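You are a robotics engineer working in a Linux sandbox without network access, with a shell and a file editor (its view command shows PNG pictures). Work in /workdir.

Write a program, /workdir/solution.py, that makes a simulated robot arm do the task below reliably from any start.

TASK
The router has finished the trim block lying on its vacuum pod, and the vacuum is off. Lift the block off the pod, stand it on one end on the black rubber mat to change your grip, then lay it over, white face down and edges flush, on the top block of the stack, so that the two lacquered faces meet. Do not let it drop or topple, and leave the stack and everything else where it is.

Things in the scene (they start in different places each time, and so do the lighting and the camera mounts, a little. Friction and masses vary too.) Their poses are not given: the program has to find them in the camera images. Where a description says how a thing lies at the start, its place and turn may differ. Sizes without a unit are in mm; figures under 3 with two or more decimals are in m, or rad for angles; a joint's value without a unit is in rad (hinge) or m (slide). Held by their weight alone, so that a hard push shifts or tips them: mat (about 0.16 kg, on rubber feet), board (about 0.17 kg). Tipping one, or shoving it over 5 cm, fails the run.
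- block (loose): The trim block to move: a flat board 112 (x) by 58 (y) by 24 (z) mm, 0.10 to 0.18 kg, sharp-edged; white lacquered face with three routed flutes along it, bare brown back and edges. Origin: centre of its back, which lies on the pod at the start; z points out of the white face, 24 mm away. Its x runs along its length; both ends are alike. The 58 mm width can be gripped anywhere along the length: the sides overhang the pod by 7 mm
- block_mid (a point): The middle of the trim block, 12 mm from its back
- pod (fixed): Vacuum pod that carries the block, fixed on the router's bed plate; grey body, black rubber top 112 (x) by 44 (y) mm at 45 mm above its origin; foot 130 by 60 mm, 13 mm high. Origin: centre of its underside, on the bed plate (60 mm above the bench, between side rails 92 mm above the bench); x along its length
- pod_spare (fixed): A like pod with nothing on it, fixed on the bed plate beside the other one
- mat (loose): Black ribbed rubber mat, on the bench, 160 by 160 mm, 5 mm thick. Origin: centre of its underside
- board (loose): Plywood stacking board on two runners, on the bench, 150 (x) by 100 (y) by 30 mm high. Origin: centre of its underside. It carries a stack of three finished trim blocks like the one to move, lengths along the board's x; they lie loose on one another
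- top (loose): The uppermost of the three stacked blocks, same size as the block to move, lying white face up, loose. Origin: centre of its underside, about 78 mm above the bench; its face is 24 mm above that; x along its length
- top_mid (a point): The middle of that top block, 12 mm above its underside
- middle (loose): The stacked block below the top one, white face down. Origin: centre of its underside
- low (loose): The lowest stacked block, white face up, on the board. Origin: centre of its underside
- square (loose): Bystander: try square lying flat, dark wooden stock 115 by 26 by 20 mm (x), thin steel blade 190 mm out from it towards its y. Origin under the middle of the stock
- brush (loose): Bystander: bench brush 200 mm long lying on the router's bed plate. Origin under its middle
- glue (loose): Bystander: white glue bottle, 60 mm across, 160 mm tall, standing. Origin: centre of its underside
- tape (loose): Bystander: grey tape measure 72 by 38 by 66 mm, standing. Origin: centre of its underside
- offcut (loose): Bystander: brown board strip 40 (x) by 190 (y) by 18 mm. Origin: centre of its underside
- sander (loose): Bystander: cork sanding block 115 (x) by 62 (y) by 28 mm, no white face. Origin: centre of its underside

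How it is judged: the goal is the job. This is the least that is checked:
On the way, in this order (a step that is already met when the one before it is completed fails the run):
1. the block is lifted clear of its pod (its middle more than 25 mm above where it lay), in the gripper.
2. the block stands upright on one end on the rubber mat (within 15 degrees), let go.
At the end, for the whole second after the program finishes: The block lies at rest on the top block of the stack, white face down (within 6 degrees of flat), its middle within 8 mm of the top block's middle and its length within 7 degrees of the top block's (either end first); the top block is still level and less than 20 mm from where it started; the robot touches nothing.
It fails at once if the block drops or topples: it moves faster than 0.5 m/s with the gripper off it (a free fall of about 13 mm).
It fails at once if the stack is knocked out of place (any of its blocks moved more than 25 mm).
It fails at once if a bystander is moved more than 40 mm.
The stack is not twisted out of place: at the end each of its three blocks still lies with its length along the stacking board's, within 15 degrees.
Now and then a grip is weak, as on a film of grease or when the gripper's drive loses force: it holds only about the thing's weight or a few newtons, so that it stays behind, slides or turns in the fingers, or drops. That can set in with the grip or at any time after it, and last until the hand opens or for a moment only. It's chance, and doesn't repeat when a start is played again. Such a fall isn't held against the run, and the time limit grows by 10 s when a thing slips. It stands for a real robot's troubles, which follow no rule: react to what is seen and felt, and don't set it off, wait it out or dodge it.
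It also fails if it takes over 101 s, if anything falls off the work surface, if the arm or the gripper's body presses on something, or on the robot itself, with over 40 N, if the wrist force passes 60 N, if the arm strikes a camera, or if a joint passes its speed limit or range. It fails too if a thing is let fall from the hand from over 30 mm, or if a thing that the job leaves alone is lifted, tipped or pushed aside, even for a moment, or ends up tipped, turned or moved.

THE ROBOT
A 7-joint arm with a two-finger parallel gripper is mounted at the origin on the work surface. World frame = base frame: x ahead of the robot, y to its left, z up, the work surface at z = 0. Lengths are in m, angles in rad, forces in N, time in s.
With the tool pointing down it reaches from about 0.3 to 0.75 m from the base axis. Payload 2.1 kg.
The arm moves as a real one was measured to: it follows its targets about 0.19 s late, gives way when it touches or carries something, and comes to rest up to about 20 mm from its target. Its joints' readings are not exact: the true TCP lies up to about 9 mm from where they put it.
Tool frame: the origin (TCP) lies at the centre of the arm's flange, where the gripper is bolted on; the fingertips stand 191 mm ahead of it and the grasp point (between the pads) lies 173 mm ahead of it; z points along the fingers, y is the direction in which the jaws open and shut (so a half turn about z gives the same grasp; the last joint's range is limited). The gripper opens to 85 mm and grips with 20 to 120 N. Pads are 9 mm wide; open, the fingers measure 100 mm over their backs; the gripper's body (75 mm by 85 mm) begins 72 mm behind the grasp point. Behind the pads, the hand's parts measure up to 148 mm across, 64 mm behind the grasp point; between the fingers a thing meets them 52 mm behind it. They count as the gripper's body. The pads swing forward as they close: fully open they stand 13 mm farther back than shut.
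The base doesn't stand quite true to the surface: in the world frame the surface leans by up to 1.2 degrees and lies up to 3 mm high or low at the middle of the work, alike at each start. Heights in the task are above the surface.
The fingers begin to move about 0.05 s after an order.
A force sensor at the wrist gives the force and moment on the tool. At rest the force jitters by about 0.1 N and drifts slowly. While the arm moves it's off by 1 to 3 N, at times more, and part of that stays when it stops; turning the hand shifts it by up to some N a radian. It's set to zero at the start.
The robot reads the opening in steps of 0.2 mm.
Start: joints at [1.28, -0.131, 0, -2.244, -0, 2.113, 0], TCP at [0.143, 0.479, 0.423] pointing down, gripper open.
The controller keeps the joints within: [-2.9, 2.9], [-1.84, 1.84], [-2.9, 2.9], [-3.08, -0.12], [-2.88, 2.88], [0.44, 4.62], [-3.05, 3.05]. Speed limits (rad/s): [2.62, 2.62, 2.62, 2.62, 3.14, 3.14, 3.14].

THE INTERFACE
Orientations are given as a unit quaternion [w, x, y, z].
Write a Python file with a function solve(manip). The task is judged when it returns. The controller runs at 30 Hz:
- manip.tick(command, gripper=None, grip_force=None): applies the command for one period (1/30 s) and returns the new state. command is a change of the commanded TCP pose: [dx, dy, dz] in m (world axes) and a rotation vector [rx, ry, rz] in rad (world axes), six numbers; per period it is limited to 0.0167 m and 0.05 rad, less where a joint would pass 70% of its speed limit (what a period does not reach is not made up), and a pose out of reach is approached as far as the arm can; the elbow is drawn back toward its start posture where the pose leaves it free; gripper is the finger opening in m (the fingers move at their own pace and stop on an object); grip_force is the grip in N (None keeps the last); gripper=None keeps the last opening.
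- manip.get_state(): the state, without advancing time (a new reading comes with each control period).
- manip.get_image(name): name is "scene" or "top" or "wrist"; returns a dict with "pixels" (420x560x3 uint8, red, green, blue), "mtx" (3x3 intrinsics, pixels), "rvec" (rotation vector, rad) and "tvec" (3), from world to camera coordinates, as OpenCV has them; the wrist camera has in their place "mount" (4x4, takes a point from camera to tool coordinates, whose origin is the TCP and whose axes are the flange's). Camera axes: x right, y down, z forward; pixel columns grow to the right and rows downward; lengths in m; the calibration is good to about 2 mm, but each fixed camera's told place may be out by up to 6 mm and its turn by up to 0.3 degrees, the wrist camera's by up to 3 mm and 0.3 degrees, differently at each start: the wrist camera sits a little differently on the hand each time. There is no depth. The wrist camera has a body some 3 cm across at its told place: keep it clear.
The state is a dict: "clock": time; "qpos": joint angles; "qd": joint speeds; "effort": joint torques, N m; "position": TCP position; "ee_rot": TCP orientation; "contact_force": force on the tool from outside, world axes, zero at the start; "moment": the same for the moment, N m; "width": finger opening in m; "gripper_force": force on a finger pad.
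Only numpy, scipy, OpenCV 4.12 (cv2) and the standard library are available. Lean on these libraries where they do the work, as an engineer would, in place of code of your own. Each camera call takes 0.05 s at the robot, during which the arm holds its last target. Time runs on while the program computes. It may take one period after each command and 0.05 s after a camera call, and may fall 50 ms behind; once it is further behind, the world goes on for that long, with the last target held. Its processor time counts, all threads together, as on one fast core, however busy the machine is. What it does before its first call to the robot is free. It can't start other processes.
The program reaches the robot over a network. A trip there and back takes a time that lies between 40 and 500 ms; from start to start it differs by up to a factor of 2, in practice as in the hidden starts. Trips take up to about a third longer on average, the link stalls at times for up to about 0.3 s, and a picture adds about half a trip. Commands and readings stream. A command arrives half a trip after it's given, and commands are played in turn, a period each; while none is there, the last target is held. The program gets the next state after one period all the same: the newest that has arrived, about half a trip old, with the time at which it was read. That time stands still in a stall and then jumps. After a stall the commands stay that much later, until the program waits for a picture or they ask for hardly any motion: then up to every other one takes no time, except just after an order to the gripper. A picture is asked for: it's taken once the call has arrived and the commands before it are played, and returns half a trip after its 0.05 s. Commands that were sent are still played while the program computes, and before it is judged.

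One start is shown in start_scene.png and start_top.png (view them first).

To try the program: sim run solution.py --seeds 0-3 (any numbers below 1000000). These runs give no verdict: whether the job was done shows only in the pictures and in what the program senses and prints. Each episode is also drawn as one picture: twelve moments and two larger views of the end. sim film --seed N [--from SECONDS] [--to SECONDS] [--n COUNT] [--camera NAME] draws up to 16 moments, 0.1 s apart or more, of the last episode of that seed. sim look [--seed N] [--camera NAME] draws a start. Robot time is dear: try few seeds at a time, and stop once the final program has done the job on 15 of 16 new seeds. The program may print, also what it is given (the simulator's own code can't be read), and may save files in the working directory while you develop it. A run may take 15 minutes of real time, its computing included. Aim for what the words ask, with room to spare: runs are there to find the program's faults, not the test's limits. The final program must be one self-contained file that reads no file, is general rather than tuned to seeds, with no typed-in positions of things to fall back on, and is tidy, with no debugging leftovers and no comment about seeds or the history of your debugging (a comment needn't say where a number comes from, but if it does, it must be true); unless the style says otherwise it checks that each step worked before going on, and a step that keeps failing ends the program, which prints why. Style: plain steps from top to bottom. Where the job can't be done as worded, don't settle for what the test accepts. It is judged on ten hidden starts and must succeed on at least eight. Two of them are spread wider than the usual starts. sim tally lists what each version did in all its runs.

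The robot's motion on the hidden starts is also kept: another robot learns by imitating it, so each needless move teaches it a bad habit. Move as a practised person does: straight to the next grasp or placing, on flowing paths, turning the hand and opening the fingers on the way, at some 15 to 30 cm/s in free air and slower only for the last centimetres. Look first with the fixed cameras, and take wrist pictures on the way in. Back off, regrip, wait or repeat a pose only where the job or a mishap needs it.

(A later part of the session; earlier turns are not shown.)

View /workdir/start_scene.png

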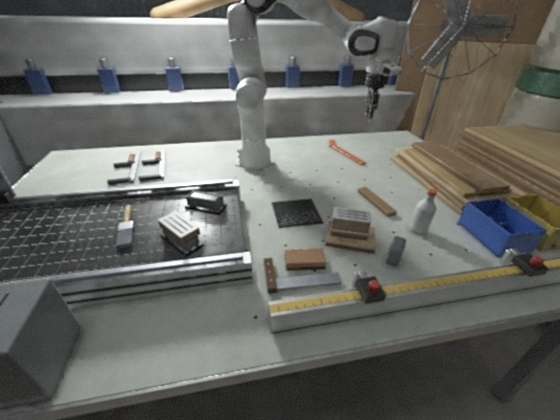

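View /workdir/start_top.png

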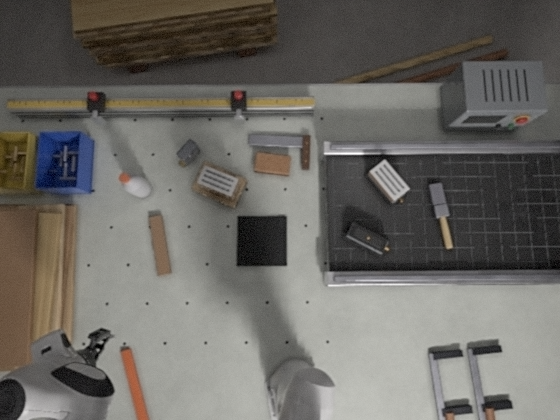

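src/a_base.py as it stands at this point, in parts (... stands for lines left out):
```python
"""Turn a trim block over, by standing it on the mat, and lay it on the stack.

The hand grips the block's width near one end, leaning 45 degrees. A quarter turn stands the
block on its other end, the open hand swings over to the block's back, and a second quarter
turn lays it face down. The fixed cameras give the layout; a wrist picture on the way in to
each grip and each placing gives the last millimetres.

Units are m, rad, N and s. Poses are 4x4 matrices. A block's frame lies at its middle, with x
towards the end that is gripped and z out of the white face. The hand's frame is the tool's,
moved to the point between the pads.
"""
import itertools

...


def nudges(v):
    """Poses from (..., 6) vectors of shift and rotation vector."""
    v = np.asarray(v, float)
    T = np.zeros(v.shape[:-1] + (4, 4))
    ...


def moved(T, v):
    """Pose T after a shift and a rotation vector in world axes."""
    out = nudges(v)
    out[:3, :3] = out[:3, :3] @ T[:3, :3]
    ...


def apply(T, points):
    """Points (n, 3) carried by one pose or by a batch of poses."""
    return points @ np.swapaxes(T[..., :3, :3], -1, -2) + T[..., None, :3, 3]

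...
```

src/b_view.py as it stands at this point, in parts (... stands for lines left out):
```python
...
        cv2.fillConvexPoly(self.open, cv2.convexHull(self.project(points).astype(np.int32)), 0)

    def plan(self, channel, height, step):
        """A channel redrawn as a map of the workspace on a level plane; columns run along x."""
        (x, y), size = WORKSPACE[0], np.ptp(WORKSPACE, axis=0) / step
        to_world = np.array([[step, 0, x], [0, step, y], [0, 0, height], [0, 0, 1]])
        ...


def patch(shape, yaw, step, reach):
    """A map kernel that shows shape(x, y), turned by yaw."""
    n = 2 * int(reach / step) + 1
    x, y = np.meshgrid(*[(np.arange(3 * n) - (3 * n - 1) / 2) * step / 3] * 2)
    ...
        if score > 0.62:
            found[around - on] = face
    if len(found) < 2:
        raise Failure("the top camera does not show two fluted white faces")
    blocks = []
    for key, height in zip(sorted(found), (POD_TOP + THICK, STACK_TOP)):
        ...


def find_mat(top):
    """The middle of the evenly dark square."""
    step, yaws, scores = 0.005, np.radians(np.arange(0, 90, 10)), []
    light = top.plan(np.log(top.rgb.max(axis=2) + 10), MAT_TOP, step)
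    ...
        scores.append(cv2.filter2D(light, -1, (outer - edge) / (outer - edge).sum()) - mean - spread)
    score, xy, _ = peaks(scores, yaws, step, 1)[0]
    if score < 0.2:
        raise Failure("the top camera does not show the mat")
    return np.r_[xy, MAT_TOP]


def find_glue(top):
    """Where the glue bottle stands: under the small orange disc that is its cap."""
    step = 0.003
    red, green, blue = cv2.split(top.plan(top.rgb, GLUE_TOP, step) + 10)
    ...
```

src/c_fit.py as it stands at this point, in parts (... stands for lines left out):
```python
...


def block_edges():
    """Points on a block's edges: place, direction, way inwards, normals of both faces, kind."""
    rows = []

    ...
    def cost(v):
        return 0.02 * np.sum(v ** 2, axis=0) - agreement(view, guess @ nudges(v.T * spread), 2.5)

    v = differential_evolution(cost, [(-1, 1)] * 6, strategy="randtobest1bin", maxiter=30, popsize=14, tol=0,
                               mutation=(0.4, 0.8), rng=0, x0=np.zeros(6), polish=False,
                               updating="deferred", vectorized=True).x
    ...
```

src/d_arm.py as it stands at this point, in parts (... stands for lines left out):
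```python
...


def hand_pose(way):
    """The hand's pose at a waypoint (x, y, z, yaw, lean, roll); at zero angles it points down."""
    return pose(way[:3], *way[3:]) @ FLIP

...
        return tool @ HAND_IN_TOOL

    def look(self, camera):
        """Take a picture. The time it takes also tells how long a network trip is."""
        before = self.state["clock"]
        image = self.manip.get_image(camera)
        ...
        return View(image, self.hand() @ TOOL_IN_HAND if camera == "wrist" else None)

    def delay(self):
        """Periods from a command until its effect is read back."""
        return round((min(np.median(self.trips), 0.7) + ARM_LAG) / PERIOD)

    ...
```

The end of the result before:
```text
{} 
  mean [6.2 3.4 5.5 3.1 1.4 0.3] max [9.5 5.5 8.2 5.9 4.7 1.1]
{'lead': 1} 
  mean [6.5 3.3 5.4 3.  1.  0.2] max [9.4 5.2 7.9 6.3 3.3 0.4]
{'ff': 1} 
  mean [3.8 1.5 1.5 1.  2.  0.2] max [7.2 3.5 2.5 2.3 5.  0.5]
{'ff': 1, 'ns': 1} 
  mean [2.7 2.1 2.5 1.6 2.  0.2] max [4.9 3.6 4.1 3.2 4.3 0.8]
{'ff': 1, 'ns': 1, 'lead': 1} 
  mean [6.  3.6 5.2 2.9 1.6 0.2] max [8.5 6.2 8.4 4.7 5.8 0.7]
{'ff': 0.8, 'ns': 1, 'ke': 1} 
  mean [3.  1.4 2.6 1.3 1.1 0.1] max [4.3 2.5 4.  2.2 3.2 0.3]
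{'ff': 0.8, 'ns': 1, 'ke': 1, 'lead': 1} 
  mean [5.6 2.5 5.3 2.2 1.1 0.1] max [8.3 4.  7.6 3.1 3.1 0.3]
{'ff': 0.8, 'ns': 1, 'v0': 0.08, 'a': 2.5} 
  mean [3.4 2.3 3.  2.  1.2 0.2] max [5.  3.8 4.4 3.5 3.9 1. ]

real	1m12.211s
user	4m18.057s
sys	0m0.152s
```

```bash
cd /workdir; export OMP_NUM_THREADS=1 OPENBLAS_NUM_THREADS=1; time python3 tune.py "[dict(ff=.9,ke=1),dict(ff=.9,ke=1,dl=.006),dict(ff=.9,ke=1,ns=.4),dict(ff=.9,ke=1,ns=1,a=2),dict(ff=.9,ke=1,a=2),dict(ff=.9,ke=2,ns=.5,a=3,dl=.005),dict(ff=1,ke=1,ns=1,dl=.002),dict(ff=.9,ke=1,ns=.5,a=3,v0=.02)]"
```

```text
{'ff': 0.9, 'ke': 1} 
  mean [3.5 1.5 1.8 1.3 1.4 0.2] max [6.3 3.4 3.8 2.3 3.4 0.7]
{'ff': 0.9, 'ke': 1, 'dl': 0.006} 
  mean [3.6 1.3 1.8 1.2 1.5 0.2] max [6.6 2.3 3.7 2.8 3.7 0.5]
{'ff': 0.9, 'ke': 1, 'ns': 0.4} 
  mean [3.1 1.4 2.6 2.2 1.1 0.1] max [4.1 3.  4.4 3.5 3.1 0.3]
{'ff': 0.9, 'ke': 1, 'ns': 1, 'a': 2} 
  mean [2.1 1.6 2.3 1.6 0.9 0.1] max [3.9 3.  3.4 2.4 2.7 0.3]
{'ff': 0.9, 'ke': 1, 'a': 2} 
  mean [2.6 1.7 2.  1.7 1.4 0.3] max [4.8 2.8 4.4 3.5 3.2 0.9]
{'ff': 0.9, 'ke': 2, 'ns': 0.5, 'a': 3, 'dl': 0.005} 
  mean [2.8 1.3 2.3 1.8 0.9 0.2] max [3.8 1.9 3.6 3.4 2.7 0.4]
{'ff': 1, 'ke': 1, 'ns': 1, 'dl': 0.002} 
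  mean [2.5 1.9 2.3 1.4 1.3 0.1] max [3.9 4.2 3.3 2.5 4.4 0.2]
{'ff': 0.9, 'ke': 1, 'ns': 0.5, 'a': 3, 'v0': 0.02} 
  mean [1.8 1.5 2.5 2.3 1.3 0.2] max [3.6 4.  5.  4.3 2.8 0.5]

real	1m1.953s
user	3m39.758s
sys	0m0.162s
```

```bash
cd /workdir; cat > src/a_base.py <<'E'
"""Turn a trim block over, by standing it on the mat, and lay it on the stack.

The hand grips the block's width near one end, leaning 45 degrees. A quarter turn stands the
block on its other end, the open hand swings over to the block's back, and a second quarter
turn lays it face down. The top camera gives the layout; a wrist picture on the way in to
each grip and each placing gives the last millimetres. The job itself is in do_job, at the end.

Units are m, rad, N and s. Poses are 4x4 matrices. A block's frame lies at its middle, with x
towards the end that is gripped and z out of the white face. The hand's frame is the tool's,
moved to the point between the pads. A grip is the hand's pose in the block's frame.
"""
import itertools

import cv2
import numpy as np
from scipy.interpolate import BSpline
from scipy.ndimage import gaussian_filter1d
from scipy.optimize import differential_evolution, least_squares
from scipy.spatial.transform import Rotation

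cv2.setNumThreads(1)

LENGTH, WIDTH, THICK = 0.112, 0.058, 0.024
HALF = np.array([LENGTH, WIDTH, THICK]) / 2
LACQUER = 0.003
FLUTE_LENGTH, FLUTE_WIDTH, FLUTE_PITCH = 0.090, 0.007, 0.016
MAT_SIDE = 0.160
MAT_TOP, BED_TOP, RAIL_TOP, STACK_TOP, POD_TOP, GLUE_TOP = 0.005, 0.060, 0.092, 0.102, 0.105, 0.160
WORKSPACE = np.array([[0.22, -0.60], [0.80, 0.60]])  # corners of the area that is searched
DEGREE = np.pi / 180


class Failure(Exception):
    """The job cannot go on; the message says why."""


class Mishap(Exception):
    """A step went wrong and the hand is empty. block is where the block should be, if known."""

    def __init__(self, message, block=None):
        super().__init__(message)
        self.block = block


# ---------------------------------------------------------------- geometry

def pose(position=(0, 0, 0), yaw=0.0, pitch=0.0, roll=0.0):
    T = np.eye(4)
    T[:3, :3] = Rotation.from_euler("ZYX", [yaw, pitch, roll]).as_matrix()
    T[:3, 3] = position
    return T


def nudges(v):
    """Poses from (..., 6) vectors of shift and rotation vector."""
    T = np.zeros(v.shape[:-1] + (4, 4))
    T[..., :3, :3] = Rotation.from_rotvec(v[..., 3:]).as_matrix()
    T[..., :3, 3] = v[..., :3]
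    T[..., 3, 3] = 1
    return T


def difference(a, b):
    """Shift and rotation vector, in world axes, that take pose b to pose a (or batches of them)."""
    turn = Rotation.from_matrix(a[..., :3, :3] @ b[..., :3, :3].swapaxes(-1, -2))
    return np.concatenate([a[..., :3, 3] - b[..., :3, 3], turn.as_rotvec()], axis=-1)


def moved(T, v):
    """Pose T after a shift and a rotation vector in world axes."""
    out = nudges(v)
    out[:3, :3] = out[:3, :3] @ T[:3, :3]
    out[:3, 3] += T[:3, 3]
    return out


def apply(T, points):
    """Points (n, 3) carried by one pose or by a batch of poses."""
    return points @ T[..., :3, :3].swapaxes(-1, -2) + T[..., None, :3, 3]


def box(half, middle=(0, 0, 0)):
    return np.array(list(itertools.product((-1, 1), repeat=3))) * half + middle


inverse = np.linalg.inv
END_FOR_END = pose(yaw=np.pi)
FACE_TO_FACE = pose((0, 0, THICK), pitch=np.pi)


E
cat > src/b_view.py <<'E'
# ---------------------------------------------------------------- pictures

class View:
    """A picture and the pose of the camera that took it. tool is given for the wrist camera."""

    def __init__(self, image, tool=None):
        if tool is None:
            to_camera = nudges(np.r_[np.ravel(image["tvec"]), np.ravel(image["rvec"])])
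        else:
            to_camera = inverse(tool @ image["mount"])
        self.eye = inverse(to_camera)[:3, 3]
        self.matrix = image["mtx"] @ to_camera[:3]
        self.rgb = image["pixels"].astype(np.float32)
        red, green, blue = cv2.split(self.rgb)
        self.light = np.log((red + green + blue) / 3 + 10)
        self.gap = 1.2 if tool is None else 2.5  # pixels from an edge to where its sides are read
        self.light_and_brown = cv2.GaussianBlur(
            cv2.merge([self.light, (red - blue) / (red + blue + 30)]), (0, 0), self.gap / 2)
        self.unhidden = np.ones_like(self.light)

    def project(self, points):
        p = points @ self.matrix[:, :3].T + self.matrix[:, 3]
        return p[..., :2] / np.maximum(p[..., 2:], 1e-3)

    def slide(self, point, height):
        """The point on the same line of sight that lies at the given height."""
        return self.eye + (point - self.eye) * (height - self.eye[2]) / (point[2] - self.eye[2])

    def hide(self, points):
        """Leave out the part of the picture that these points' convex hull covers."""
        cv2.fillConvexPoly(self.unhidden, cv2.convexHull(self.project(points).astype(np.int32)), 0)

    def plan(self, channel, height, step):
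        """A channel redrawn as a map of the workspace on a level plane; columns run along x."""
        (x, y), size = WORKSPACE[0], np.ptp(WORKSPACE, axis=0) / step
        to_world = np.array([[step, 0, x], [0, step, y], [0, 0, height], [0, 0, 1]])
        return cv2.warpPerspective(channel, self.matrix @ to_world, size.astype(int),
                                   flags=cv2.INTER_LINEAR | cv2.WARP_INVERSE_MAP,
                                   borderMode=cv2.BORDER_REPLICATE)


def sample(channel, pixels):
    """A channel's values at (..., n, 2) pixel coordinates."""
    grid = pixels.astype(np.float32).reshape(-1, pixels.shape[-2], 2)
    values = cv2.remap(channel, grid, None, cv2.INTER_LINEAR, borderMode=cv2.BORDER_REPLICATE)
    return values.reshape(pixels.shape[:-1] + channel.shape[2:])


def patch(shape, yaw, step, reach):
    """A map kernel that shows shape(x, y), turned by yaw."""
    n = 2 * int(reach / step) + 1
    x, y = np.meshgrid(*[(np.arange(3 * n) - (3 * n - 1) / 2) * step / 3] * 2)
    fine = shape(x * np.cos(yaw) + y * np.sin(yaw), y * np.cos(yaw) - x * np.sin(yaw))
    return cv2.resize(fine.astype(np.float32), (n, n), interpolation=cv2.INTER_AREA)


def peaks(maps, step, count):
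    """The best (score, xy, index of the map), at least 6 cm apart, in a pile of score maps."""
    best, found = np.max(maps, axis=0), []
    for _ in range(count):
        _, score, _, (col, row) = cv2.minMaxLoc(best)
        found.append((score, WORKSPACE[0] + step * np.array([col, row]),
                      np.argmax([scores[row, col] for scores in maps])))
        cv2.circle(best, (col, row), int(0.06 / step), -9.0, -1)
    return found


def find_blocks(top):
    """The block on its pod and the stack's top block, by correlation with their flutes."""
    def field(x, y):
        return (abs(x) < FLUTE_LENGTH / 2 + 0.007) & (abs(y) < 1.5 * FLUTE_PITCH)

    def flutes(x, y):
        across = abs((y + FLUTE_PITCH / 2) % FLUTE_PITCH - FLUTE_PITCH / 2)
        return field(x, y) & (abs(x) < FLUTE_LENGTH / 2) & (across < FLUTE_WIDTH / 2)

    def surroundings(peak):
        x, y = ((peak[1] - WORKSPACE[0]) / step)
        return np.median(cv2.getRectSubPix(light, (55, 55), (x, y)))

    heights = POD_TOP + THICK, STACK_TOP
    step, yaws, maps = 0.003, np.arange(0, 180, 5) * DEGREE, []
    light = top.plan(top.light, np.mean(heights), step)
    detail = np.clip(light - cv2.GaussianBlur(light, (0, 0), 2), -0.15, 0.15)
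    for yaw in yaws:
        area, dark = patch(field, yaw, step, 0.06), patch(flutes, yaw, step, 0.06)
        kernel = area * dark.sum() / area.sum() - dark
        energy = cv2.filter2D(detail ** 2 + 0.001, -1, area)
        maps.append(cv2.filter2D(detail, -1, kernel / np.linalg.norm(kernel)) / np.sqrt(energy))
    faces = peaks(maps, step, 2)
    if faces[1][0] < 0.6:
        raise Failure("the top camera does not show two fluted white faces")
    faces.sort(key=surroundings)  # the block on the pod has the dark bed plate around it
    return [pose(top.slide(np.r_[xy, np.mean(heights)], height) - (0, 0, THICK / 2), yaws[index])
            for (_, xy, index), height in zip(faces, heights)]


def find_mat(top):
    """The middle of the evenly dark square."""
    step, maps = 0.005, []
    light = top.plan(np.log(top.rgb.max(axis=2) + 10), MAT_TOP, step)
    for yaw in np.arange(0, 90, 10) * DEGREE:
        inner, edge, outer = (patch(lambda x, y: np.maximum(abs(x), abs(y)) < MAT_SIDE / 2 + grow,
                                    yaw, step, 0.135) for grow in (-0.005, 0.003, 0.014))
        inner, rim = inner / inner.sum(), (outer - edge) / (outer - edge).sum()
        mean = cv2.filter2D(light, -1, inner)
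        unevenness = np.sqrt(abs(cv2.filter2D(light ** 2, -1, inner) - mean ** 2))
        maps.append(cv2.filter2D(light, -1, rim) - mean - unevenness)
    score, xy, _ = peaks(maps, step, 1)[0]
    if score < 0.25:
        raise Failure("the top camera does not show the mat")
    return np.r_[xy, MAT_TOP]


def find_glue(top):
    """Where the glue bottle stands: under the small orange disc that is its cap."""
    step = 0.003
    red, green, blue = cv2.split(top.plan(top.rgb, GLUE_TOP, step) + 10)
    orange = np.minimum((red - green) / (red + green), (green - blue) / (green + blue))
    orange = cv2.GaussianBlur(orange, (0, 0), 1.5)
    ring = patch(lambda x, y: abs(np.hypot(x, y) - 0.024) < 0.003, 0, step, 0.03) > 0.5
    return peaks([orange - cv2.dilate(orange, ring.astype(np.uint8))], step, 1)[0][1]


class Cell:
    """The layout as the top camera shows it, with a map of how high things may stand."""
    STEP = 0.005

    def __init__(self, top):
        self.first_view = top
        self.block, self.stack = find_blocks(top)
        self.mat = find_mat(top)
        bright = top.plan(top.rgb.max(axis=2), BED_TOP, self.STEP)
        bed = np.float32(bright < 0.55 * np.percentile(bright, 70))
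        cv2.circle(bed, self.on_map(self.mat), round(0.8 * MAT_SIDE / self.STEP), 0, -1)
        bed = cv2.morphologyEx(bed, cv2.MORPH_OPEN, self.disc(0.015))
        heights = RAIL_TOP * cv2.dilate(bed, self.disc(0.03))
        for block, height in ((self.block, POD_TOP), (self.stack, STACK_TOP)):
            cv2.fillConvexPoly(heights, cv2.convexHull(self.on_map(apply(block, box(HALF)))), height)
        cv2.circle(heights, self.on_map(find_glue(top)), round(0.03 / self.STEP), GLUE_TOP, -1)
        self.heights = cv2.dilate(heights, self.disc(0.02))

    def on_map(self, points):
        return np.round((points[..., :2] - WORKSPACE[0]) / self.STEP).astype(np.int32)

    def disc(self, radius):
        return cv2.getStructuringElement(cv2.MORPH_ELLIPSE, (2 * round(radius / self.STEP) + 1,) * 2)

    def clearance(self, points):
        """The least height of (..., n, 3) points above what stands under them."""
        return np.min(points[..., 2] - sample(self.heights, self.on_map(points)), axis=-1)

    def highest(self, a, b):
        """The top of the tallest thing near the line from a to b; never less than the pod's."""
        near = cv2.dilate(self.heights, self.disc(0.03))
        return max(POD_TOP, sample(near, self.on_map(np.linspace(a[:2], b[:2], 50))).max())


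E
cat > src/c_fit.py <<'E'
# ---------------------------------------------------------------- a block's pose from its edges

OUTLINE, LACQUER_LINE, FLUTE = range(3)
SEEN, WELL_SEEN = 0.38, 0.55  # levels of agreement between a picture and a pose


def block_edges():
    """Points on a block's edges: place, direction, way inwards, normals of both faces, kind."""
    rows = []

    def line(middle, half, count, *rest):
        for f in (2 * np.arange(count) + 1) / count - 1:
            rows.append((middle + f * half, half / np.linalg.norm(half), *rest))

    axes = x, y, z = np.eye(3)
    for along, (i, j) in enumerate([(1, 2), (0, 2), (0, 1)]):
        for si, sj in itertools.product((-1, 1), repeat=2):
            a, b, half, count = si * axes[i], sj * axes[j], HALF * axes[along], (10, 8, 6)[along]
            line(HALF * (a + b), half, count, -a - b, (a, b), OUTLINE)
            if b[2] > 0:
                line(HALF * (a + b) - LACQUER * z, half, count, -z, (a, a), LACQUER_LINE)
    for offset, side in itertools.product((-1, 0, 1), (-1, 1)):
        middle = offset * FLUTE_PITCH * y + HALF * z
        line(middle + side * FLUTE_WIDTH / 2 * y, FLUTE_LENGTH / 2 * x, 5, -side * y, (z, z), FLUTE)
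        line(middle + side * FLUTE_LENGTH / 2 * x, 0.001 * y, 2, -side * x, (z, z), FLUTE)
    return [np.array(column) for column in zip(*rows)]


EDGE, EDGE_ALONG, EDGE_INWARD, EDGE_FACES, EDGE_KIND = block_edges()
EDGE_IS_WOOD = EDGE_FACES[:, 1, 2] < 0.5


def edges_in(view, blocks):
    """For a pose or a batch of poses: each edge point's pixel, inward normal and visibility."""
    pixel, along, inward = (view.project(apply(blocks, EDGE + 0.001 * d))
                            for d in (0, EDGE_ALONG, EDGE_INWARD))
    normal = (along - pixel)[..., ::-1] * (1, -1)
    normal *= (np.sign(np.einsum("...i,...i", normal, inward - pixel))
               / (np.hypot(normal[..., 0], normal[..., 1]) + 1e-9))[..., None]
    eye = apply(inverse(blocks), view.eye[None])
    first, second = (eye[..., 0, :] @ faces.T - np.sum(faces * EDGE, axis=1)
                     > 0.06 * np.linalg.norm(eye, axis=-1) for faces in EDGE_FACES.swapaxes(0, 1))
    visible = np.where(EDGE_KIND == OUTLINE, first ^ second, first)
    return pixel, normal, visible & (sample(view.unhidden, pixel) > 0.99)


def agreement(view, blocks):
    """Up to 1 per pose: how much of the block's edges and colours the picture shows there."""
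    pixel, normal, visible = edges_in(view, blocks)
    inside, outside = (sample(view.light_and_brown, pixel + gap * normal)
                       for gap in (view.gap, -view.gap))
    darker, browner = (outside[..., 0] - inside[..., 0]) / 0.15, (inside[..., 1] - outside[..., 1]) / 0.07
    contrast = np.choose(EDGE_KIND, [np.hypot(darker, browner), browner, darker])
    wood = np.clip((inside[..., 1] - 0.05) / 0.06, 0, 1)
    colour = np.where(EDGE_IS_WOOD, wood, np.where(EDGE_KIND == FLUTE, 1 - wood, 1))
    within = np.all((pixel > 0) & (pixel < view.light.shape[::-1]), axis=-1)
    return np.sum(np.tanh(contrast) * colour * visible * within, axis=-1) / (visible.sum(axis=-1) + 5)


def best_of(score, size):
    """The vector in the cube from -1 to 1 with the highest score, which takes batches."""
    return differential_evolution(
        lambda v: 0.01 * np.sum(v ** 2, axis=0) - score(v.T), [(-1, 1)] * size, x0=np.zeros(size),
        strategy="randtobest1bin", mutation=(0.4, 0.8), maxiter=35, popsize=15, tol=0, rng=0,
        polish=False, updating="deferred", vectorized=True).x


def fit_block(view, guess, spread, pivot=None):
    """A block's pose near guess in a wrist picture, and how well the picture agrees with it.

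    spread is how far guess may be out, as shifts along and turns about the axes of pivot:
    by default the world's axes, at the block's middle.
    """
    pivot = pose(guess[:3, 3]) if pivot is None else pivot
    offset = inverse(pivot) @ guess

    def block(v):
        return pivot @ nudges(v * spread) @ offset

    v = best_of(lambda v: agreement(view, block(v)), 6)
    for reach in (3.0, 2.0, 1.5):
        pixel, normal, visible = edges_in(view, block(v))
        steps = np.arange(-reach - 1, reach + 1.1, 0.5)
        rgb = sample(view.rgb, pixel[:, None] + steps[:, None] * normal[:, None])
        change = rgb[:, 4:] - rgb[:, :-4]
        strength = np.choose(EDGE_KIND[:, None], [np.linalg.norm(change, axis=2),
                                                  3 * (change[..., 0] - change[..., 2]),
                                                  -change.sum(axis=2)])
        weight = np.maximum(strength - 0.7 * strength.max(axis=1, keepdims=True), 1e-6)
        found = pixel + normal * (weight @ steps[2:-2] / weight.sum(axis=1))[:, None]
        trust = visible * np.clip((strength.max(axis=1) - 8) / 25, 0, 1)

        def misses(v):
            across = np.sum((view.project(apply(block(v), EDGE)) - found) * normal, axis=1)
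            return np.r_[trust * across, 2 * v]

        v = least_squares(misses, v, loss="soft_l1", f_scale=0.5, max_nfev=6).x
    return block(v), agreement(view, block(v))


def fit_resting(view, guess):
    """A block that rests near guess; the search widens if it is not well seen at first."""
    block, score = fit_block(view, guess, np.r_[0.022, 0.022, 0.015, np.array([2, 2, 7]) * DEGREE])
    if score < WELL_SEEN:
        spread = np.r_[0.03, 0.03, 0.02, np.array([12, 12, 20]) * DEGREE]
        block, score = max([(block, score)] + [fit_block(view, g, spread) for g in (guess, block)],
                           key=lambda fit: fit[1])
    return block, score


def fit_held(view, hand, grip):
    """The grip as it is; a block that has slipped may have turned far about the pads."""
    def fit(turn, slide, swing):
        spread = np.r_[slide, 0.005, slide, np.array([3, swing, 3]) * DEGREE]
        return fit_block(view, hand @ pose(pitch=turn * DEGREE) @ inverse(grip), spread, hand)

    block, score = fit(0, 0.008, 6)
    if score < WELL_SEEN:
        block, score = max([(block, score)] + [fit(turn, 0.025, 20) for turn in range(-90, 91, 30)],
                           key=lambda fit: fit[1])
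    if score < SEEN:
        raise Failure("the fingers hold something, but the wrist camera does not show the block")
    return inverse(block) @ hand


def find_fallen(first_view, top, scene):
    """The block at rest on any of its sides, wherever the top camera's picture has changed."""
    changed = np.float32(cv2.GaussianBlur(np.abs(top.rgb - first_view.rgb).max(axis=2), (0, 0), 1) > 14)
    step, fits = 0.005, []
    spots = peaks([cv2.GaussianBlur(top.plan(changed, BED_TOP, step), (0, 0), 3)], step, 3)
    sides = [pose(), pose(pitch=np.pi), pose(roll=np.pi / 2), pose(pitch=-np.pi / 2)]
    for (_, xy, _), side in itertools.product(spots, sides):
        def blocks(v):
            height = abs(side[2, :3]) @ HALF + (v[..., 2:3] + 0.9) * 0.06
            middle = top.slide(np.r_[xy, BED_TOP], height) + v[..., :3] * (0.035, 0.035, 0)
            return nudges(np.concatenate([middle, v[..., 3:] * (0, 0, np.pi)], axis=-1)) @ side

        def score(v):
            new = sample(changed, top.project(apply(blocks(v), box(HALF / 2)))).mean(axis=-1)
            return (agreement(top, blocks(v)) + agreement(scene, blocks(v))) / 2 * (0.5 + new / 2)

        v = best_of(score, 4)
        fits.append((blocks(v), score(v)))
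    block, score = max(fits, key=lambda fit: fit[1])
    if score < 0.25:
        raise Failure("the fixed cameras do not show where the block has fallen")
    return block


E
cat > src/d_arm.py <<'E'
# ---------------------------------------------------------------- the arm

PERIOD = 1 / 30
HAND_IN_TOOL = pose((0, 0, 0.168))  # the grasp point with the fingers at the block's width
TOOL_IN_HAND = inverse(HAND_IN_TOOL)
DOWN = pose(roll=np.pi)
OPEN, GRIP_FORCE = 0.085, 80.0
SPEED, TURN_RATE, ACCELERATION = 0.26, 1.05, 0.5
LEVER = np.array([1, 1, 1, 0.1, 0.1, 0.1])  # weighs a turn as the shift it gives 10 cm away

# The hand apart from its fingers: body, knuckles, camera and wrist.
FINGER_ROOTS = box((0.0375, 0.0425, 0.02), (0, 0, -0.087))
HAND_POINTS = np.vstack([FINGER_ROOTS, box((0.018, 0.074, 0), (0, 0, -0.059)),
                         box((0.012, 0.015, 0.012), (-0.072, -0.018, -0.149)),
                         box((0.045, 0.045, 0.03), (0, 0, -0.19))])

LINKS = np.array([pose((a, 0, 0), roll=twist * np.pi / 2) @ pose((0, 0, d)) for a, d, twist in [
    (0, 0.333, 0), (0, 0, -1), (0, 0.316, 1), (0.0825, 0, 1), (-0.0825, 0.384, -1), (0, 0, 1),
    (0.088, 0.107, 1)]])
POSTURE = np.array([1.28, -0.131, 0, -2.244, 0, 2.113, 0])
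ELBOW_PULL = np.array([0, 1, 1, 1, 1, 1, 0])
EASY_RANGE = np.array([[-2.6, -1.5, -2.6, -2.85, -2.5, 0.75, -2.75], [2.6, 1.5, 2.6, -1.1, 2.5, 4.3, 2.75]])

# Fitted to logged motion of the arm.
JOINT_FRICTION = np.array([0.81, 1.05, 0.35, 0.82, 0.77, 0.61, 0.41])
JOINT_STIFFNESS = np.array([39, 50, 33, 17, 36, 25, 10])
TOOL_STIFFNESS = np.array([340, 340, 340, 10, 10, 10])
ARM_LAG = 0.22


def kinematics(joints):
    """The tool's pose and the Jacobian for (..., 7) joint angles."""
    turns = nudges(joints.reshape(-1, 1) * (0, 0, 0, 0, 0, 1)).reshape(joints.shape + (4, 4))
    frames = np.stack(list(itertools.accumulate(np.moveaxis(LINKS @ turns, -3, 0), np.matmul)), axis=-3)
    axes, origins = frames[..., :3, 2], frames[..., :3, 3]
    columns = np.concatenate([np.cross(axes, origins[..., -1:, :] - origins), axes], axis=-1)
    return frames[..., -1, :, :], columns.swapaxes(-1, -2)


def joint_step(joints, jacobian, motion, pull):
    """The change of the joints for a tool motion, with the elbow drawn back by the share pull."""
    drift = pull * ELBOW_PULL * (POSTURE - joints)
    rest = motion[..., None] - jacobian @ drift[..., None]
    back = jacobian.swapaxes(-1, -2)
    return drift + (back @ np.linalg.solve(jacobian @ back + 1e-4 * np.eye(6), rest))[..., 0]


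def hand_pose(way):
    """The hand's pose at a waypoint (x, y, z, yaw, lean, roll); at zero angles it points down."""
    return pose(way[:3], *way[3:]) @ DOWN


def waypoint(hand):
    """The waypoint of a hand pose. Yaw is wound as the last joint's range has it."""
    yaw, lean, roll = Rotation.from_matrix((hand @ DOWN)[:3, :3]).as_euler("ZYX")
    bearing = np.arctan2(hand[1, 3], hand[0, 3])
    return np.r_[hand[:3, 3], bearing + (yaw - bearing + np.pi) % (2 * np.pi) - np.pi, lean, roll]


def backed_off(way, distance):
    return np.r_[way[:3] - distance * hand_pose(way)[:3, 2], way[3:]]


def lifted(way, rise):
    return way + (0, 0, rise, 0, 0, 0)


def at_least(way, height):
    return lifted(way, max(0, height - way[2]))


def trajectory(ways, speed, end_speed):
    """One waypoint per period on a curve that rounds the corners between ways.

    It speeds up, cruises, and takes the last 15 mm no faster than end_speed.
    """
    degree = min(2, len(ways) - 1)
    knots = np.r_[[0] * degree, np.linspace(0, 1, len(ways) - degree + 1), [1] * degree]
    path = BSpline(knots, np.array(ways), degree)(np.linspace(0, 1, 300))
    steps = np.diff(path, axis=0)
    lengths = np.hypot(np.linalg.norm(steps[:, :3], axis=1),
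                       np.linalg.norm(steps[:, 3:], axis=1) * SPEED / TURN_RATE) + 1e-9
    gone = np.cumsum(lengths) - lengths / 2
    left = lengths.sum() - gone
    squared = np.min([np.full_like(gone, speed ** 2), 2 * ACCELERATION * np.minimum(gone, left),
                      end_speed ** 2 + 2 * ACCELERATION * np.maximum(left - 0.015, 0)], axis=0)
    times = np.r_[0, np.cumsum(lengths / np.sqrt(squared))]
    ticks = np.arange(-1, times[-1] / PERIOD + 2) * PERIOD
    timed = np.transpose([np.interp(ticks, times, column) for column in path.T])
    return np.vstack([gaussian_filter1d(timed, 1.5, axis=0, mode="nearest")[:-1], path[-1]])


class Arm:
    """Moves the hand along waypoints, allowing for the arm's friction, sag and late readings."""

    def __init__(self, manip):
        self.manip, self.state = manip, manip.get_state()
        self.sent = self.hand() @ TOOL_IN_HAND
        self.start = self.way = waypoint(self.hand())
        self.held_width = None
        self.trips = []
        self.past = []  # the hand poses meant lately, each with the trim it had
        self.error, self.trim, self.sliding = np.zeros(6), np.zeros(6), np.zeros(7)

    def hand(self):
        tool = pose(self.state["position"])
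        tool[:3, :3] = Rotation.from_quat(self.state["ee_rot"], scalar_first=True).as_matrix()
        return tool @ HAND_IN_TOOL

    def look(self, camera):
        """Take a picture. The time it takes also tells how long a network trip is."""
        before = self.state["clock"]
        image = self.manip.get_image(camera)
        self.state = self.manip.get_state()
        self.trips.append((self.state["clock"] - before - 0.05) / (1.5 if self.trips else 1.0))
        self.past = self.past[-1:]
        self.check()
        if camera != "wrist":
            return View(image)
        view = View(image, self.hand() @ TOOL_IN_HAND)
        view.hide(apply(self.hand(), FINGER_ROOTS))
        return view

    def delay(self):
        """Periods from a command until its effect is read back."""
        return round((np.clip(np.median(self.trips), 0.04, 0.65) + ARM_LAG) / PERIOD)

    def friction_lead(self, meant):
        """How far the command must lead for the joints to overcome friction the way they must go."""
        joints = self.state["qpos"]
        _, jacobian = kinematics(joints)
        motion = difference(moved(meant, self.error * PERIOD) @ TOOL_IN_HAND,
                            hand_pose(self.way) @ TOOL_IN_HAND)
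        turn = joint_step(joints, jacobian, motion, 0.5 * PERIOD)
        self.sliding = np.clip(self.sliding + np.clip(turn / 0.003, -0.4, 0.4), -1, 1)
        stiffness = np.diag(JOINT_STIFFNESS) + (jacobian.T * TOOL_STIFFNESS) @ jacobian
        return jacobian @ np.linalg.solve(stiffness, JOINT_FRICTION * self.sliding)

    def learn_trim(self):
        """Compare the hand with the pose meant one delay ago; this counts most at low speed."""
        earlier, (meant, trim), later = (self.past[min(i, len(self.past) - 1)] for i in (0, 3, 6))
        speed = np.linalg.norm(difference(later[0], earlier[0]) * LEVER) / (6 * PERIOD)
        weight, error = 1 / (1 + (speed / 0.04) ** 2), difference(meant, self.hand())
        self.error = weight * error
        self.trim = np.clip(self.trim + 2.2 * PERIOD * weight * (trim + error - self.trim),
                            -0.015 / np.sqrt(LEVER), 0.015 / np.sqrt(LEVER))

    def tick(self, way, opening=None, learn=True):
        """Command one period. learn is off while the hand or its load rests on something."""
        meant, clock = hand_pose(way), self.state["clock"]
        target = moved(moved(meant, self.trim) @ TOOL_IN_HAND, self.friction_lead(meant))
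        command = difference(target, self.sent)
        command /= max(1, np.linalg.norm(command[:3]) / 0.016, np.linalg.norm(command[3:]) / 0.048)
        self.way, self.sent, self.error = way, moved(self.sent, command), np.zeros(6)
        self.state = self.manip.tick(command, opening, GRIP_FORCE)
        self.past = self.past[-self.delay() - 3:] + [(meant, self.trim)]
        if learn and self.state["clock"] > clock:
            self.learn_trim()
        self.check()

    def check(self):
        if np.linalg.norm(self.state["contact_force"]) > 35:
            raise Failure("the hand has run into something")
        if self.held_width and self.state["width"] < self.held_width - 0.012:
            self.held_width = None
            raise Mishap("the block has slipped out of the fingers")

    def wait(self, seconds, **options):
        for _ in range(round(seconds / PERIOD)):
            self.tick(self.way, **options)

    def move(self, ways, speed=SPEED, end_speed=SPEED, **options):
        for way in trajectory([self.way, *ways], speed, end_speed):
            self.tick(way, **options)

    def move_and_look(self, ways, **options):
        self.move(ways, **options)
        self.wait(ARM_LAG)
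        return self.look("wrist")


E
cat > src/e_plan.py <<'E'
# ---------------------------------------------------------------- choosing grips and turns

def grip_at(angle, roll=0.0, depth=0.007):
    """A grip near the block's end, angle from the white face's normal towards that end.

    The grasp point lies depth short of the block's middle plane, so that the fingertips do not
    stand out beyond the far side. A roll of a quarter turn grips the thickness, not the width.
    """
    return pose(roll=roll) @ pose((0.020, 0, np.copysign(depth, np.cos(angle))), pitch=angle) @ DOWN


FACE_GRIP, BACK_GRIP = grip_at(45 * DEGREE), grip_at(135 * DEGREE)
GRIPS_TO_STAND = [FACE_GRIP, BACK_GRIP] + [grip_at(45 * DEGREE, roll, 0.015)
                                           for roll in (np.pi / 2, -np.pi / 2)]
GRIPS_TO_LAY = [BACK_GRIP, grip_at(170 * DEGREE, depth=0.009)]


def can_pose(hand):
    """Whether the jaws lie about level and the hand comes from above."""
    return abs(hand[2, 1]) < np.sin(35 * DEGREE) and -hand[2, 2] > np.cos(65 * DEGREE)


def effort(arm, cell, routes):
    """For each route, a list of hand poses: joint travel, plus penalties for strain and nearness."""
    hands, index = np.unique(np.concatenate(routes), axis=0, return_inverse=True)
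    bearings = np.arctan2(hands[:, 1, 3], hands[:, 0, 3])
    joints = np.array([[bearing, 0.3, 0, -2.0, 0, 2.3, bearing - waypoint(hand)[3]]
                       for bearing, hand in zip(bearings, hands)])
    for _ in range(25):
        tools, jacobians = kinematics(joints)
        miss = difference(hands @ TOOL_IN_HAND, tools)
        joints = joints + np.clip(joint_step(joints, jacobians, miss, 0.1), -0.25, 0.25)
    penalty = (5 * np.abs(joints - np.clip(joints, *EASY_RANGE)).sum(axis=1)
               + 100 * np.linalg.norm(miss * LEVER, axis=1)
               + 150 * np.maximum(0.015 - cell.clearance(apply(hands, HAND_POINTS)), 0))
    index = index.reshape(len(routes), -1)
    travel = np.diff(np.insert(joints[index], 0, arm.state["qpos"], axis=1), axis=1)
    return np.linalg.norm(travel, axis=2).sum(axis=1) + penalty[index].sum(axis=1)


def holds(block, grips):
    """The (block, grip) pairs, by either end, that the hand can take."""
    pairs = [(end, grip) for end in (block, block @ END_FOR_END) for grip in grips if can_pose(end @ grip)]
    if not pairs:
        raise Failure("the block lies so that the hand cannot grip it")
    return pairs


def lay_poses(cell):
    return [cell.stack @ FACE_TO_FACE, cell.stack @ FACE_TO_FACE @ END_FOR_END]


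def plan_standing(arm, cell, pairs):
    """The (block, grip, pose on the mat) that make the whole of the remaining job easiest."""
    stands = [pose(cell.mat + (0, 0, LENGTH / 2), yaw * DEGREE, -np.pi / 2) for yaw in range(0, 360, 10)]
    options = list(itertools.product(pairs, stands, lay_poses(cell)))
    routes = [[block @ grip, stand @ grip, stand @ BACK_GRIP, lay @ BACK_GRIP]
              for (block, grip), stand, lay in options]
    (block, grip), stand, _ = options[np.argmin(effort(arm, cell, routes))]
    return block, grip, stand


def plan_laying(arm, cell, pairs):
    """The easiest (block, grip, pose on the stack)."""
    options = list(itertools.product(pairs, lay_poses(cell)))
    routes = [[block @ grip, lay @ grip] for (block, grip), lay in options]
    (block, grip), lay = options[np.argmin(effort(arm, cell, routes))]
    return block, grip, lay


E
cat > src/f_steps.py <<'E'
# ---------------------------------------------------------------- the steps

SIGHTING_DISTANCE = 0.06  # from a grip, along the fingers
MAT_HOVER, STACK_HOVER = 0.03, 0.07
ATTEMPTS = 4


def sight(arm, cell, block, grip):
    """Bring the open hand to just short of a grip and measure where the block is."""
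    goal = backed_off(waypoint(block @ grip), SIGHTING_DISTANCE)
    distance = np.linalg.norm(goal[:2] - arm.way[:2])
    if np.linalg.norm(block[:3, 3] - arm.way[:3]) < LENGTH / 2:  # the fingers are still around it
        clear = backed_off(arm.way, SIGHTING_DISTANCE)
        ways = [clear, lifted((clear + goal) / 2, 0.5 * np.linalg.norm(goal[:2] - clear[:2]))]
    elif distance > 0.15:
        ways = [at_least(goal, cell.highest(arm.way, goal) + 0.12)]
    else:
        ways = []
    block, score = fit_resting(arm.move_and_look([*ways, goal], opening=OPEN), block)
    if score < SEEN or not can_pose(block @ grip):
        raise Mishap("the block is not where it was expected")
    return block


def take(arm, block, grip):
    """Slide the fingers around the block and close them."""
    goal, free = waypoint(block @ grip), arm.state["contact_force"]
    width = 2 * abs(grip[:3, 1]) @ HALF
    for way in trajectory([arm.way, backed_off(goal, 0.035), goal], 0.1, 0.045):
        arm.tick(way)
        if np.linalg.norm(arm.state["contact_force"] - free) > 7:
            raise Mishap("the fingers met something on the way in", block)
    for opening in np.arange(OPEN, width - 0.008, -0.07 * PERIOD):
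        arm.tick(goal, opening)
    for _ in range(arm.delay() + 20):
        arm.tick(goal, 0.0, learn=False)
        if abs(arm.state["width"] - width) < 0.005 and arm.state["gripper_force"] > 20:
            arm.held_width = width
            return
    let_go(arm)
    raise Mishap("the fingers did not get a firm hold", block)


def carry(arm, cell, grip, goal):
    """Carry the block in an arc to the pose goal; return the wrist view and the grip as seen there."""
    goal = waypoint(goal @ grip)
    height = cell.highest(arm.way, goal) + 0.125
    near = np.linalg.norm(goal[:2] - arm.way[:2]) < 0.06 and arm.way[2] > goal[2] - 0.02
    ways = [] if near else [at_least(arm.way, height), at_least(goal, height)]
    view = arm.move_and_look([*ways, goal])
    return view, fit_held(view, arm.hand(), grip)


def set_down(arm, goal, doubt):
    """Lower the block until it rests, which is within doubt of the hand pose goal, and let go.

    Returns the hand's pose at the touch.
    """
    goal, creep = waypoint(goal), 0.012 + doubt / 2
    above = lifted(goal, doubt)
    arm.move([lifted(above, (arm.way[2] - above[2]) / 2), above], speed=0.1, end_speed=0.04)
    free, heights, forces = None, [], []
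    lowest = goal[2] - doubt - 0.008
    for _ in range(round((arm.way[2] - lowest) / creep / PERIOD) + arm.delay() + 10):
        arm.tick(at_least(lifted(arm.way, -creep * PERIOD), lowest))
        heights.append(arm.hand()[2, 3])
        forces.append(arm.state["contact_force"][2])
        push = np.mean(forces[-3:]) - np.median(forces[:8])
        if len(heights) > 8 and push > 2 and heights[-5] - heights[-1] < 2 * creep * PERIOD:
            break
    if push < 1:
        raise Failure("the block does not meet its support")
    hand = arm.hand()
    arm.move([at_least(arm.way, hand[2, 3] - 0.002)], learn=False)
    let_go(arm)
    return hand


def let_go(arm):
    arm.held_width = None
    for _ in range(arm.delay() + 20):
        arm.tick(arm.way, OPEN, learn=False)
        if arm.state["width"] > WIDTH + 0.008:
            return
    raise Failure("the fingers do not open")


def has_turned(grip, before):
    return np.linalg.norm(difference(grip, before)[3:]) > 8 * DEGREE


def stand_on_mat(arm, cell, grip, stand):
    """Stand the held block on the mat; return where it then stands."""
    for _ in range(3):
        before = grip
        _, grip = carry(arm, cell, grip, pose((0, 0, MAT_HOVER)) @ stand)
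        if not has_turned(grip, before):
            return set_down(arm, stand @ grip, 0.012) @ inverse(grip)
        if not can_pose(stand @ grip):
            break
        print("The block has turned in the fingers; standing it up as it is now held.")
    raise Failure("the block keeps turning in the fingers")


def lay_on_stack(arm, cell, grip, lay):
    """Lay the held block on the stack, draw the hand back, and check how the block lies."""
    before = grip
    view, grip = carry(arm, cell, grip, pose((0, 0, STACK_HOVER)) @ lay)
    held = arm.hand() @ inverse(grip)
    if has_turned(grip, before):
        _, _, stand = plan_standing(arm, cell, [(held, grip)])
        raise Mishap("the block turned in the fingers", stand_on_mat(arm, cell, grip, stand))
    view.hide(apply(held, box(HALF + 0.002)))
    top_block, score = fit_resting(view, lay @ inverse(FACE_TO_FACE))
    if score < SEEN:
        raise Failure("the wrist camera does not show the stack's top block")
    cell.stack, lay = top_block, top_block @ FACE_TO_FACE
    print("DBG stack", score, difference(lay,held))
    block = set_down(arm, lay @ grip, 0.005) @ inverse(grip)
    print("DBG touch", difference(block,lay))

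    view = arm.move_and_look([backed_off(arm.way, SIGHTING_DISTANCE)])
    block, score = fit_resting(view, block)
    if score < SEEN:
        raise Mishap("the block is not on the stack")
    off = difference(block, lay)
    print("DBG final", score, off)
    shift, turn = np.linalg.norm(off[:2]), np.linalg.norm(off[3:])
    if shift > 0.005 or turn > 4 * DEGREE:
        raise Mishap("the block does not lie flush on the stack", block)
    print(f"The block lies on the stack, {1000 * shift:.1f} mm and {turn / DEGREE:.1f} degrees from flush.")


def search(arm, cell):
    """Take the arm back to where it was for the first picture, and find the block anew."""
    height = cell.highest(arm.way, arm.start) + 0.1
    arm.move([at_least(lifted(arm.way, 0.03), height), at_least(arm.start, height), arm.start], opening=OPEN)
    return find_fallen(cell.first_view, arm.look("top"), arm.look("scene"))


def do_job(arm):
    cell = Cell(arm.look("top"))
    block, has_stood = cell.block, False
    for _ in range(ATTEMPTS):
        try:
            if block is None:
                block = search(arm, cell)
            upright, face_down = abs(block[2, 0]) > 0.9, block[2, 2] < -0.8
            on_mat = np.linalg.norm(block[:2, 3] - cell.mat[:2]) < MAT_SIDE / 2 - WIDTH / 2
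            if not (upright and on_mat or has_stood and (upright or face_down)):
                block, grip, stand = plan_standing(arm, cell, holds(block, GRIPS_TO_STAND))
                block = sight(arm, cell, block, grip)
                take(arm, block, grip)
                block = stand_on_mat(arm, cell, grip, stand)

            block, grip, lay = plan_laying(arm, cell, holds(block, GRIPS_TO_LAY))
            block = sight(arm, cell, block, grip)
            has_stood = True
            take(arm, block, grip)
            lay_on_stack(arm, cell, grip, lay)
            return
        except Mishap as mishap:
            print(f"At {arm.state['clock']:.1f} s: {mishap}.")
            block = mishap.block
    raise Failure(f"{ATTEMPTS} attempts have gone wrong")


def solve(manip):
    try:
        do_job(Arm(manip))
    except Failure as failure:
        print(f"Stopped: {failure}.")
E
cat > build.sh <<'E'
cat src/a_base.py src/b_view.py src/c_fit.py src/d_arm.py src/e_plan.py src/f_steps.py > all.py
grep -v DBG all.py > solution.py
cat all.py src/rec.py > dev.py
E
sh build.sh
sed -i 's/p,n,seen,_=/p,n,seen=/' util.py
cat > t5.py <<'E'
for f in ['all','util']: exec(open(f+'.py').read())
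class A: state={'qpos':POSTURE}
ims=[]
for f in sorted(glob.glob('data/s0*')):
    d=pickle.load(open(f,'rb'));t=time.process_time();cell=Cell(View(d['top']));t1=time.process_time()
    b,g,st=plan_standing(A,cell,holds(cell.block,GRIPS_TO_STAND));t2=time.process_time()
    class B: state={'qpos':np.array([0,.2,0,-2,-.7,2,-waypoint(st@BACK_GRIP)[3]])}
    b2,g2,lay=plan_laying(B,cell,holds(st,GRIPS_TO_LAY))
    hs=np.array([b@g,st@g,b2@g2,lay@g2])
    print(f[5:9],[np.degrees(waypoint(h)[3:5]).round().tolist() for h in hs],(cell.clearance(apply(hs,HAND_POINTS))*1e3).round(),effort(A,cell,[list(hs)]).round(1),round(t1-t,2),round(t2-t1,2))
    im=cv2.resize((cell.first_view.plan(cell.first_view.rgb,.06,.005)[:,:,::-1]*.8+cell.heights[...,None]*(0,0,700)).clip(0,255).astype(np.uint8),None,fx=2,fy=2)
    for h,c in zip(hs,[(0,255,0),(255,0,0),(255,255,0),(0,255,255)]):
        for p in cell.on_map(apply(h,HAND_POINTS)): cv2.circle(im,p*2,2,c,-1)
    ims.append(im)
sheet(ims,8)
E
python3 t5.py
```

View /workdir/a.png

```text
s000 [[65.0, 45.0], [90.0, -45.0], [90.0, 45.0], [105.0, -45.0]] [53. 26. 60. 93.] [9.3] 0.3 0.02
s001 [[50.0, 45.0], [120.0, -45.0], [120.0, 45.0], [140.0, -45.0]] [ 53.  16. 102.  93.] [9.2] 0.31 0.01
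s002 [[60.0, 45.0], [120.0, -45.0], [120.0, 45.0], [110.0, -45.0]] [ 53.  16. 102.  66.] [8.9] 0.27 0.01
s003 [[65.0, 45.0], [100.0, -45.0], [100.0, 45.0], [100.0, -45.0]] [53. 26. 60. 93.] [9.4] 0.28 0.01
s004 [[45.0, 45.0], [90.0, -45.0], [90.0, 45.0], [125.0, -45.0]] [ 53.  26. 102.  93.] [8.4] 0.28 0.02
s005 [[35.0, 45.0], [130.0, -45.0], [130.0, 45.0], [95.0, -45.0]] [ 53. 102. 102.  66.] [9.4] 0.4 0.03
s006 [[50.0, 45.0], [10.0, -45.0], [10.0, 45.0], [130.0, -45.0]] [ 53.  18. 102.  93.] [9.3] 0.36 0.02
s007 [[75.0, 45.0], [100.0, -45.0], [100.0, 45.0], [80.0, -45.0]] [ 53.  26. 102.  93.] [9.6] 0.28 0.01
s008 [[65.0, 45.0], [100.0, -45.0], [100.0, 45.0], [100.0, -45.0]] [53. 10. 28. 93.] [9.5] 0.29 0.01
s009 [[75.0, 45.0], [90.0, -45.0], [90.0, 45.0], [120.0, -45.0]] [ 53.  26. 102.  50.] [8.4] 0.29 0.01
s010 [[70.0, 45.0], [10.0, -45.0], [10.0, 45.0], [110.0, -45.0]] [53. 18. 18. 93.] [9.9] 0.28 0.01
s011 [[40.0, 45.0], [100.0, -45.0], [100.0, 45.0], [115.0, -45.0]] [53. 10. 60. 93.] [9.8] 0.27 0.01
s012 [[40.0, 45.0], [100.0, -45.0], [100.0, 45.0], [65.0, -45.0]] [ 53.  10. 102.  93.] [11.3] 0.29 0.02
s013 [[-145.0, 45.0], [10.0, -45.0], [10.0, 45.0], [130.0, -45.0]] [ 53.  18. 102.  93.] [11.1] 0.29 0.02
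s014 [[65.0, 45.0], [120.0, -45.0], [120.0, 45.0], [115.0, -45.0]] [ 53. 102. 102.  50.] [8.3] 0.3 0.01
s015 [[50.0, 45.0], [30.0, -45.0], [30.0, 45.0], [120.0, -45.0]] [ 53.  70. 102.  93.] [9.] 0.28 0.01
```

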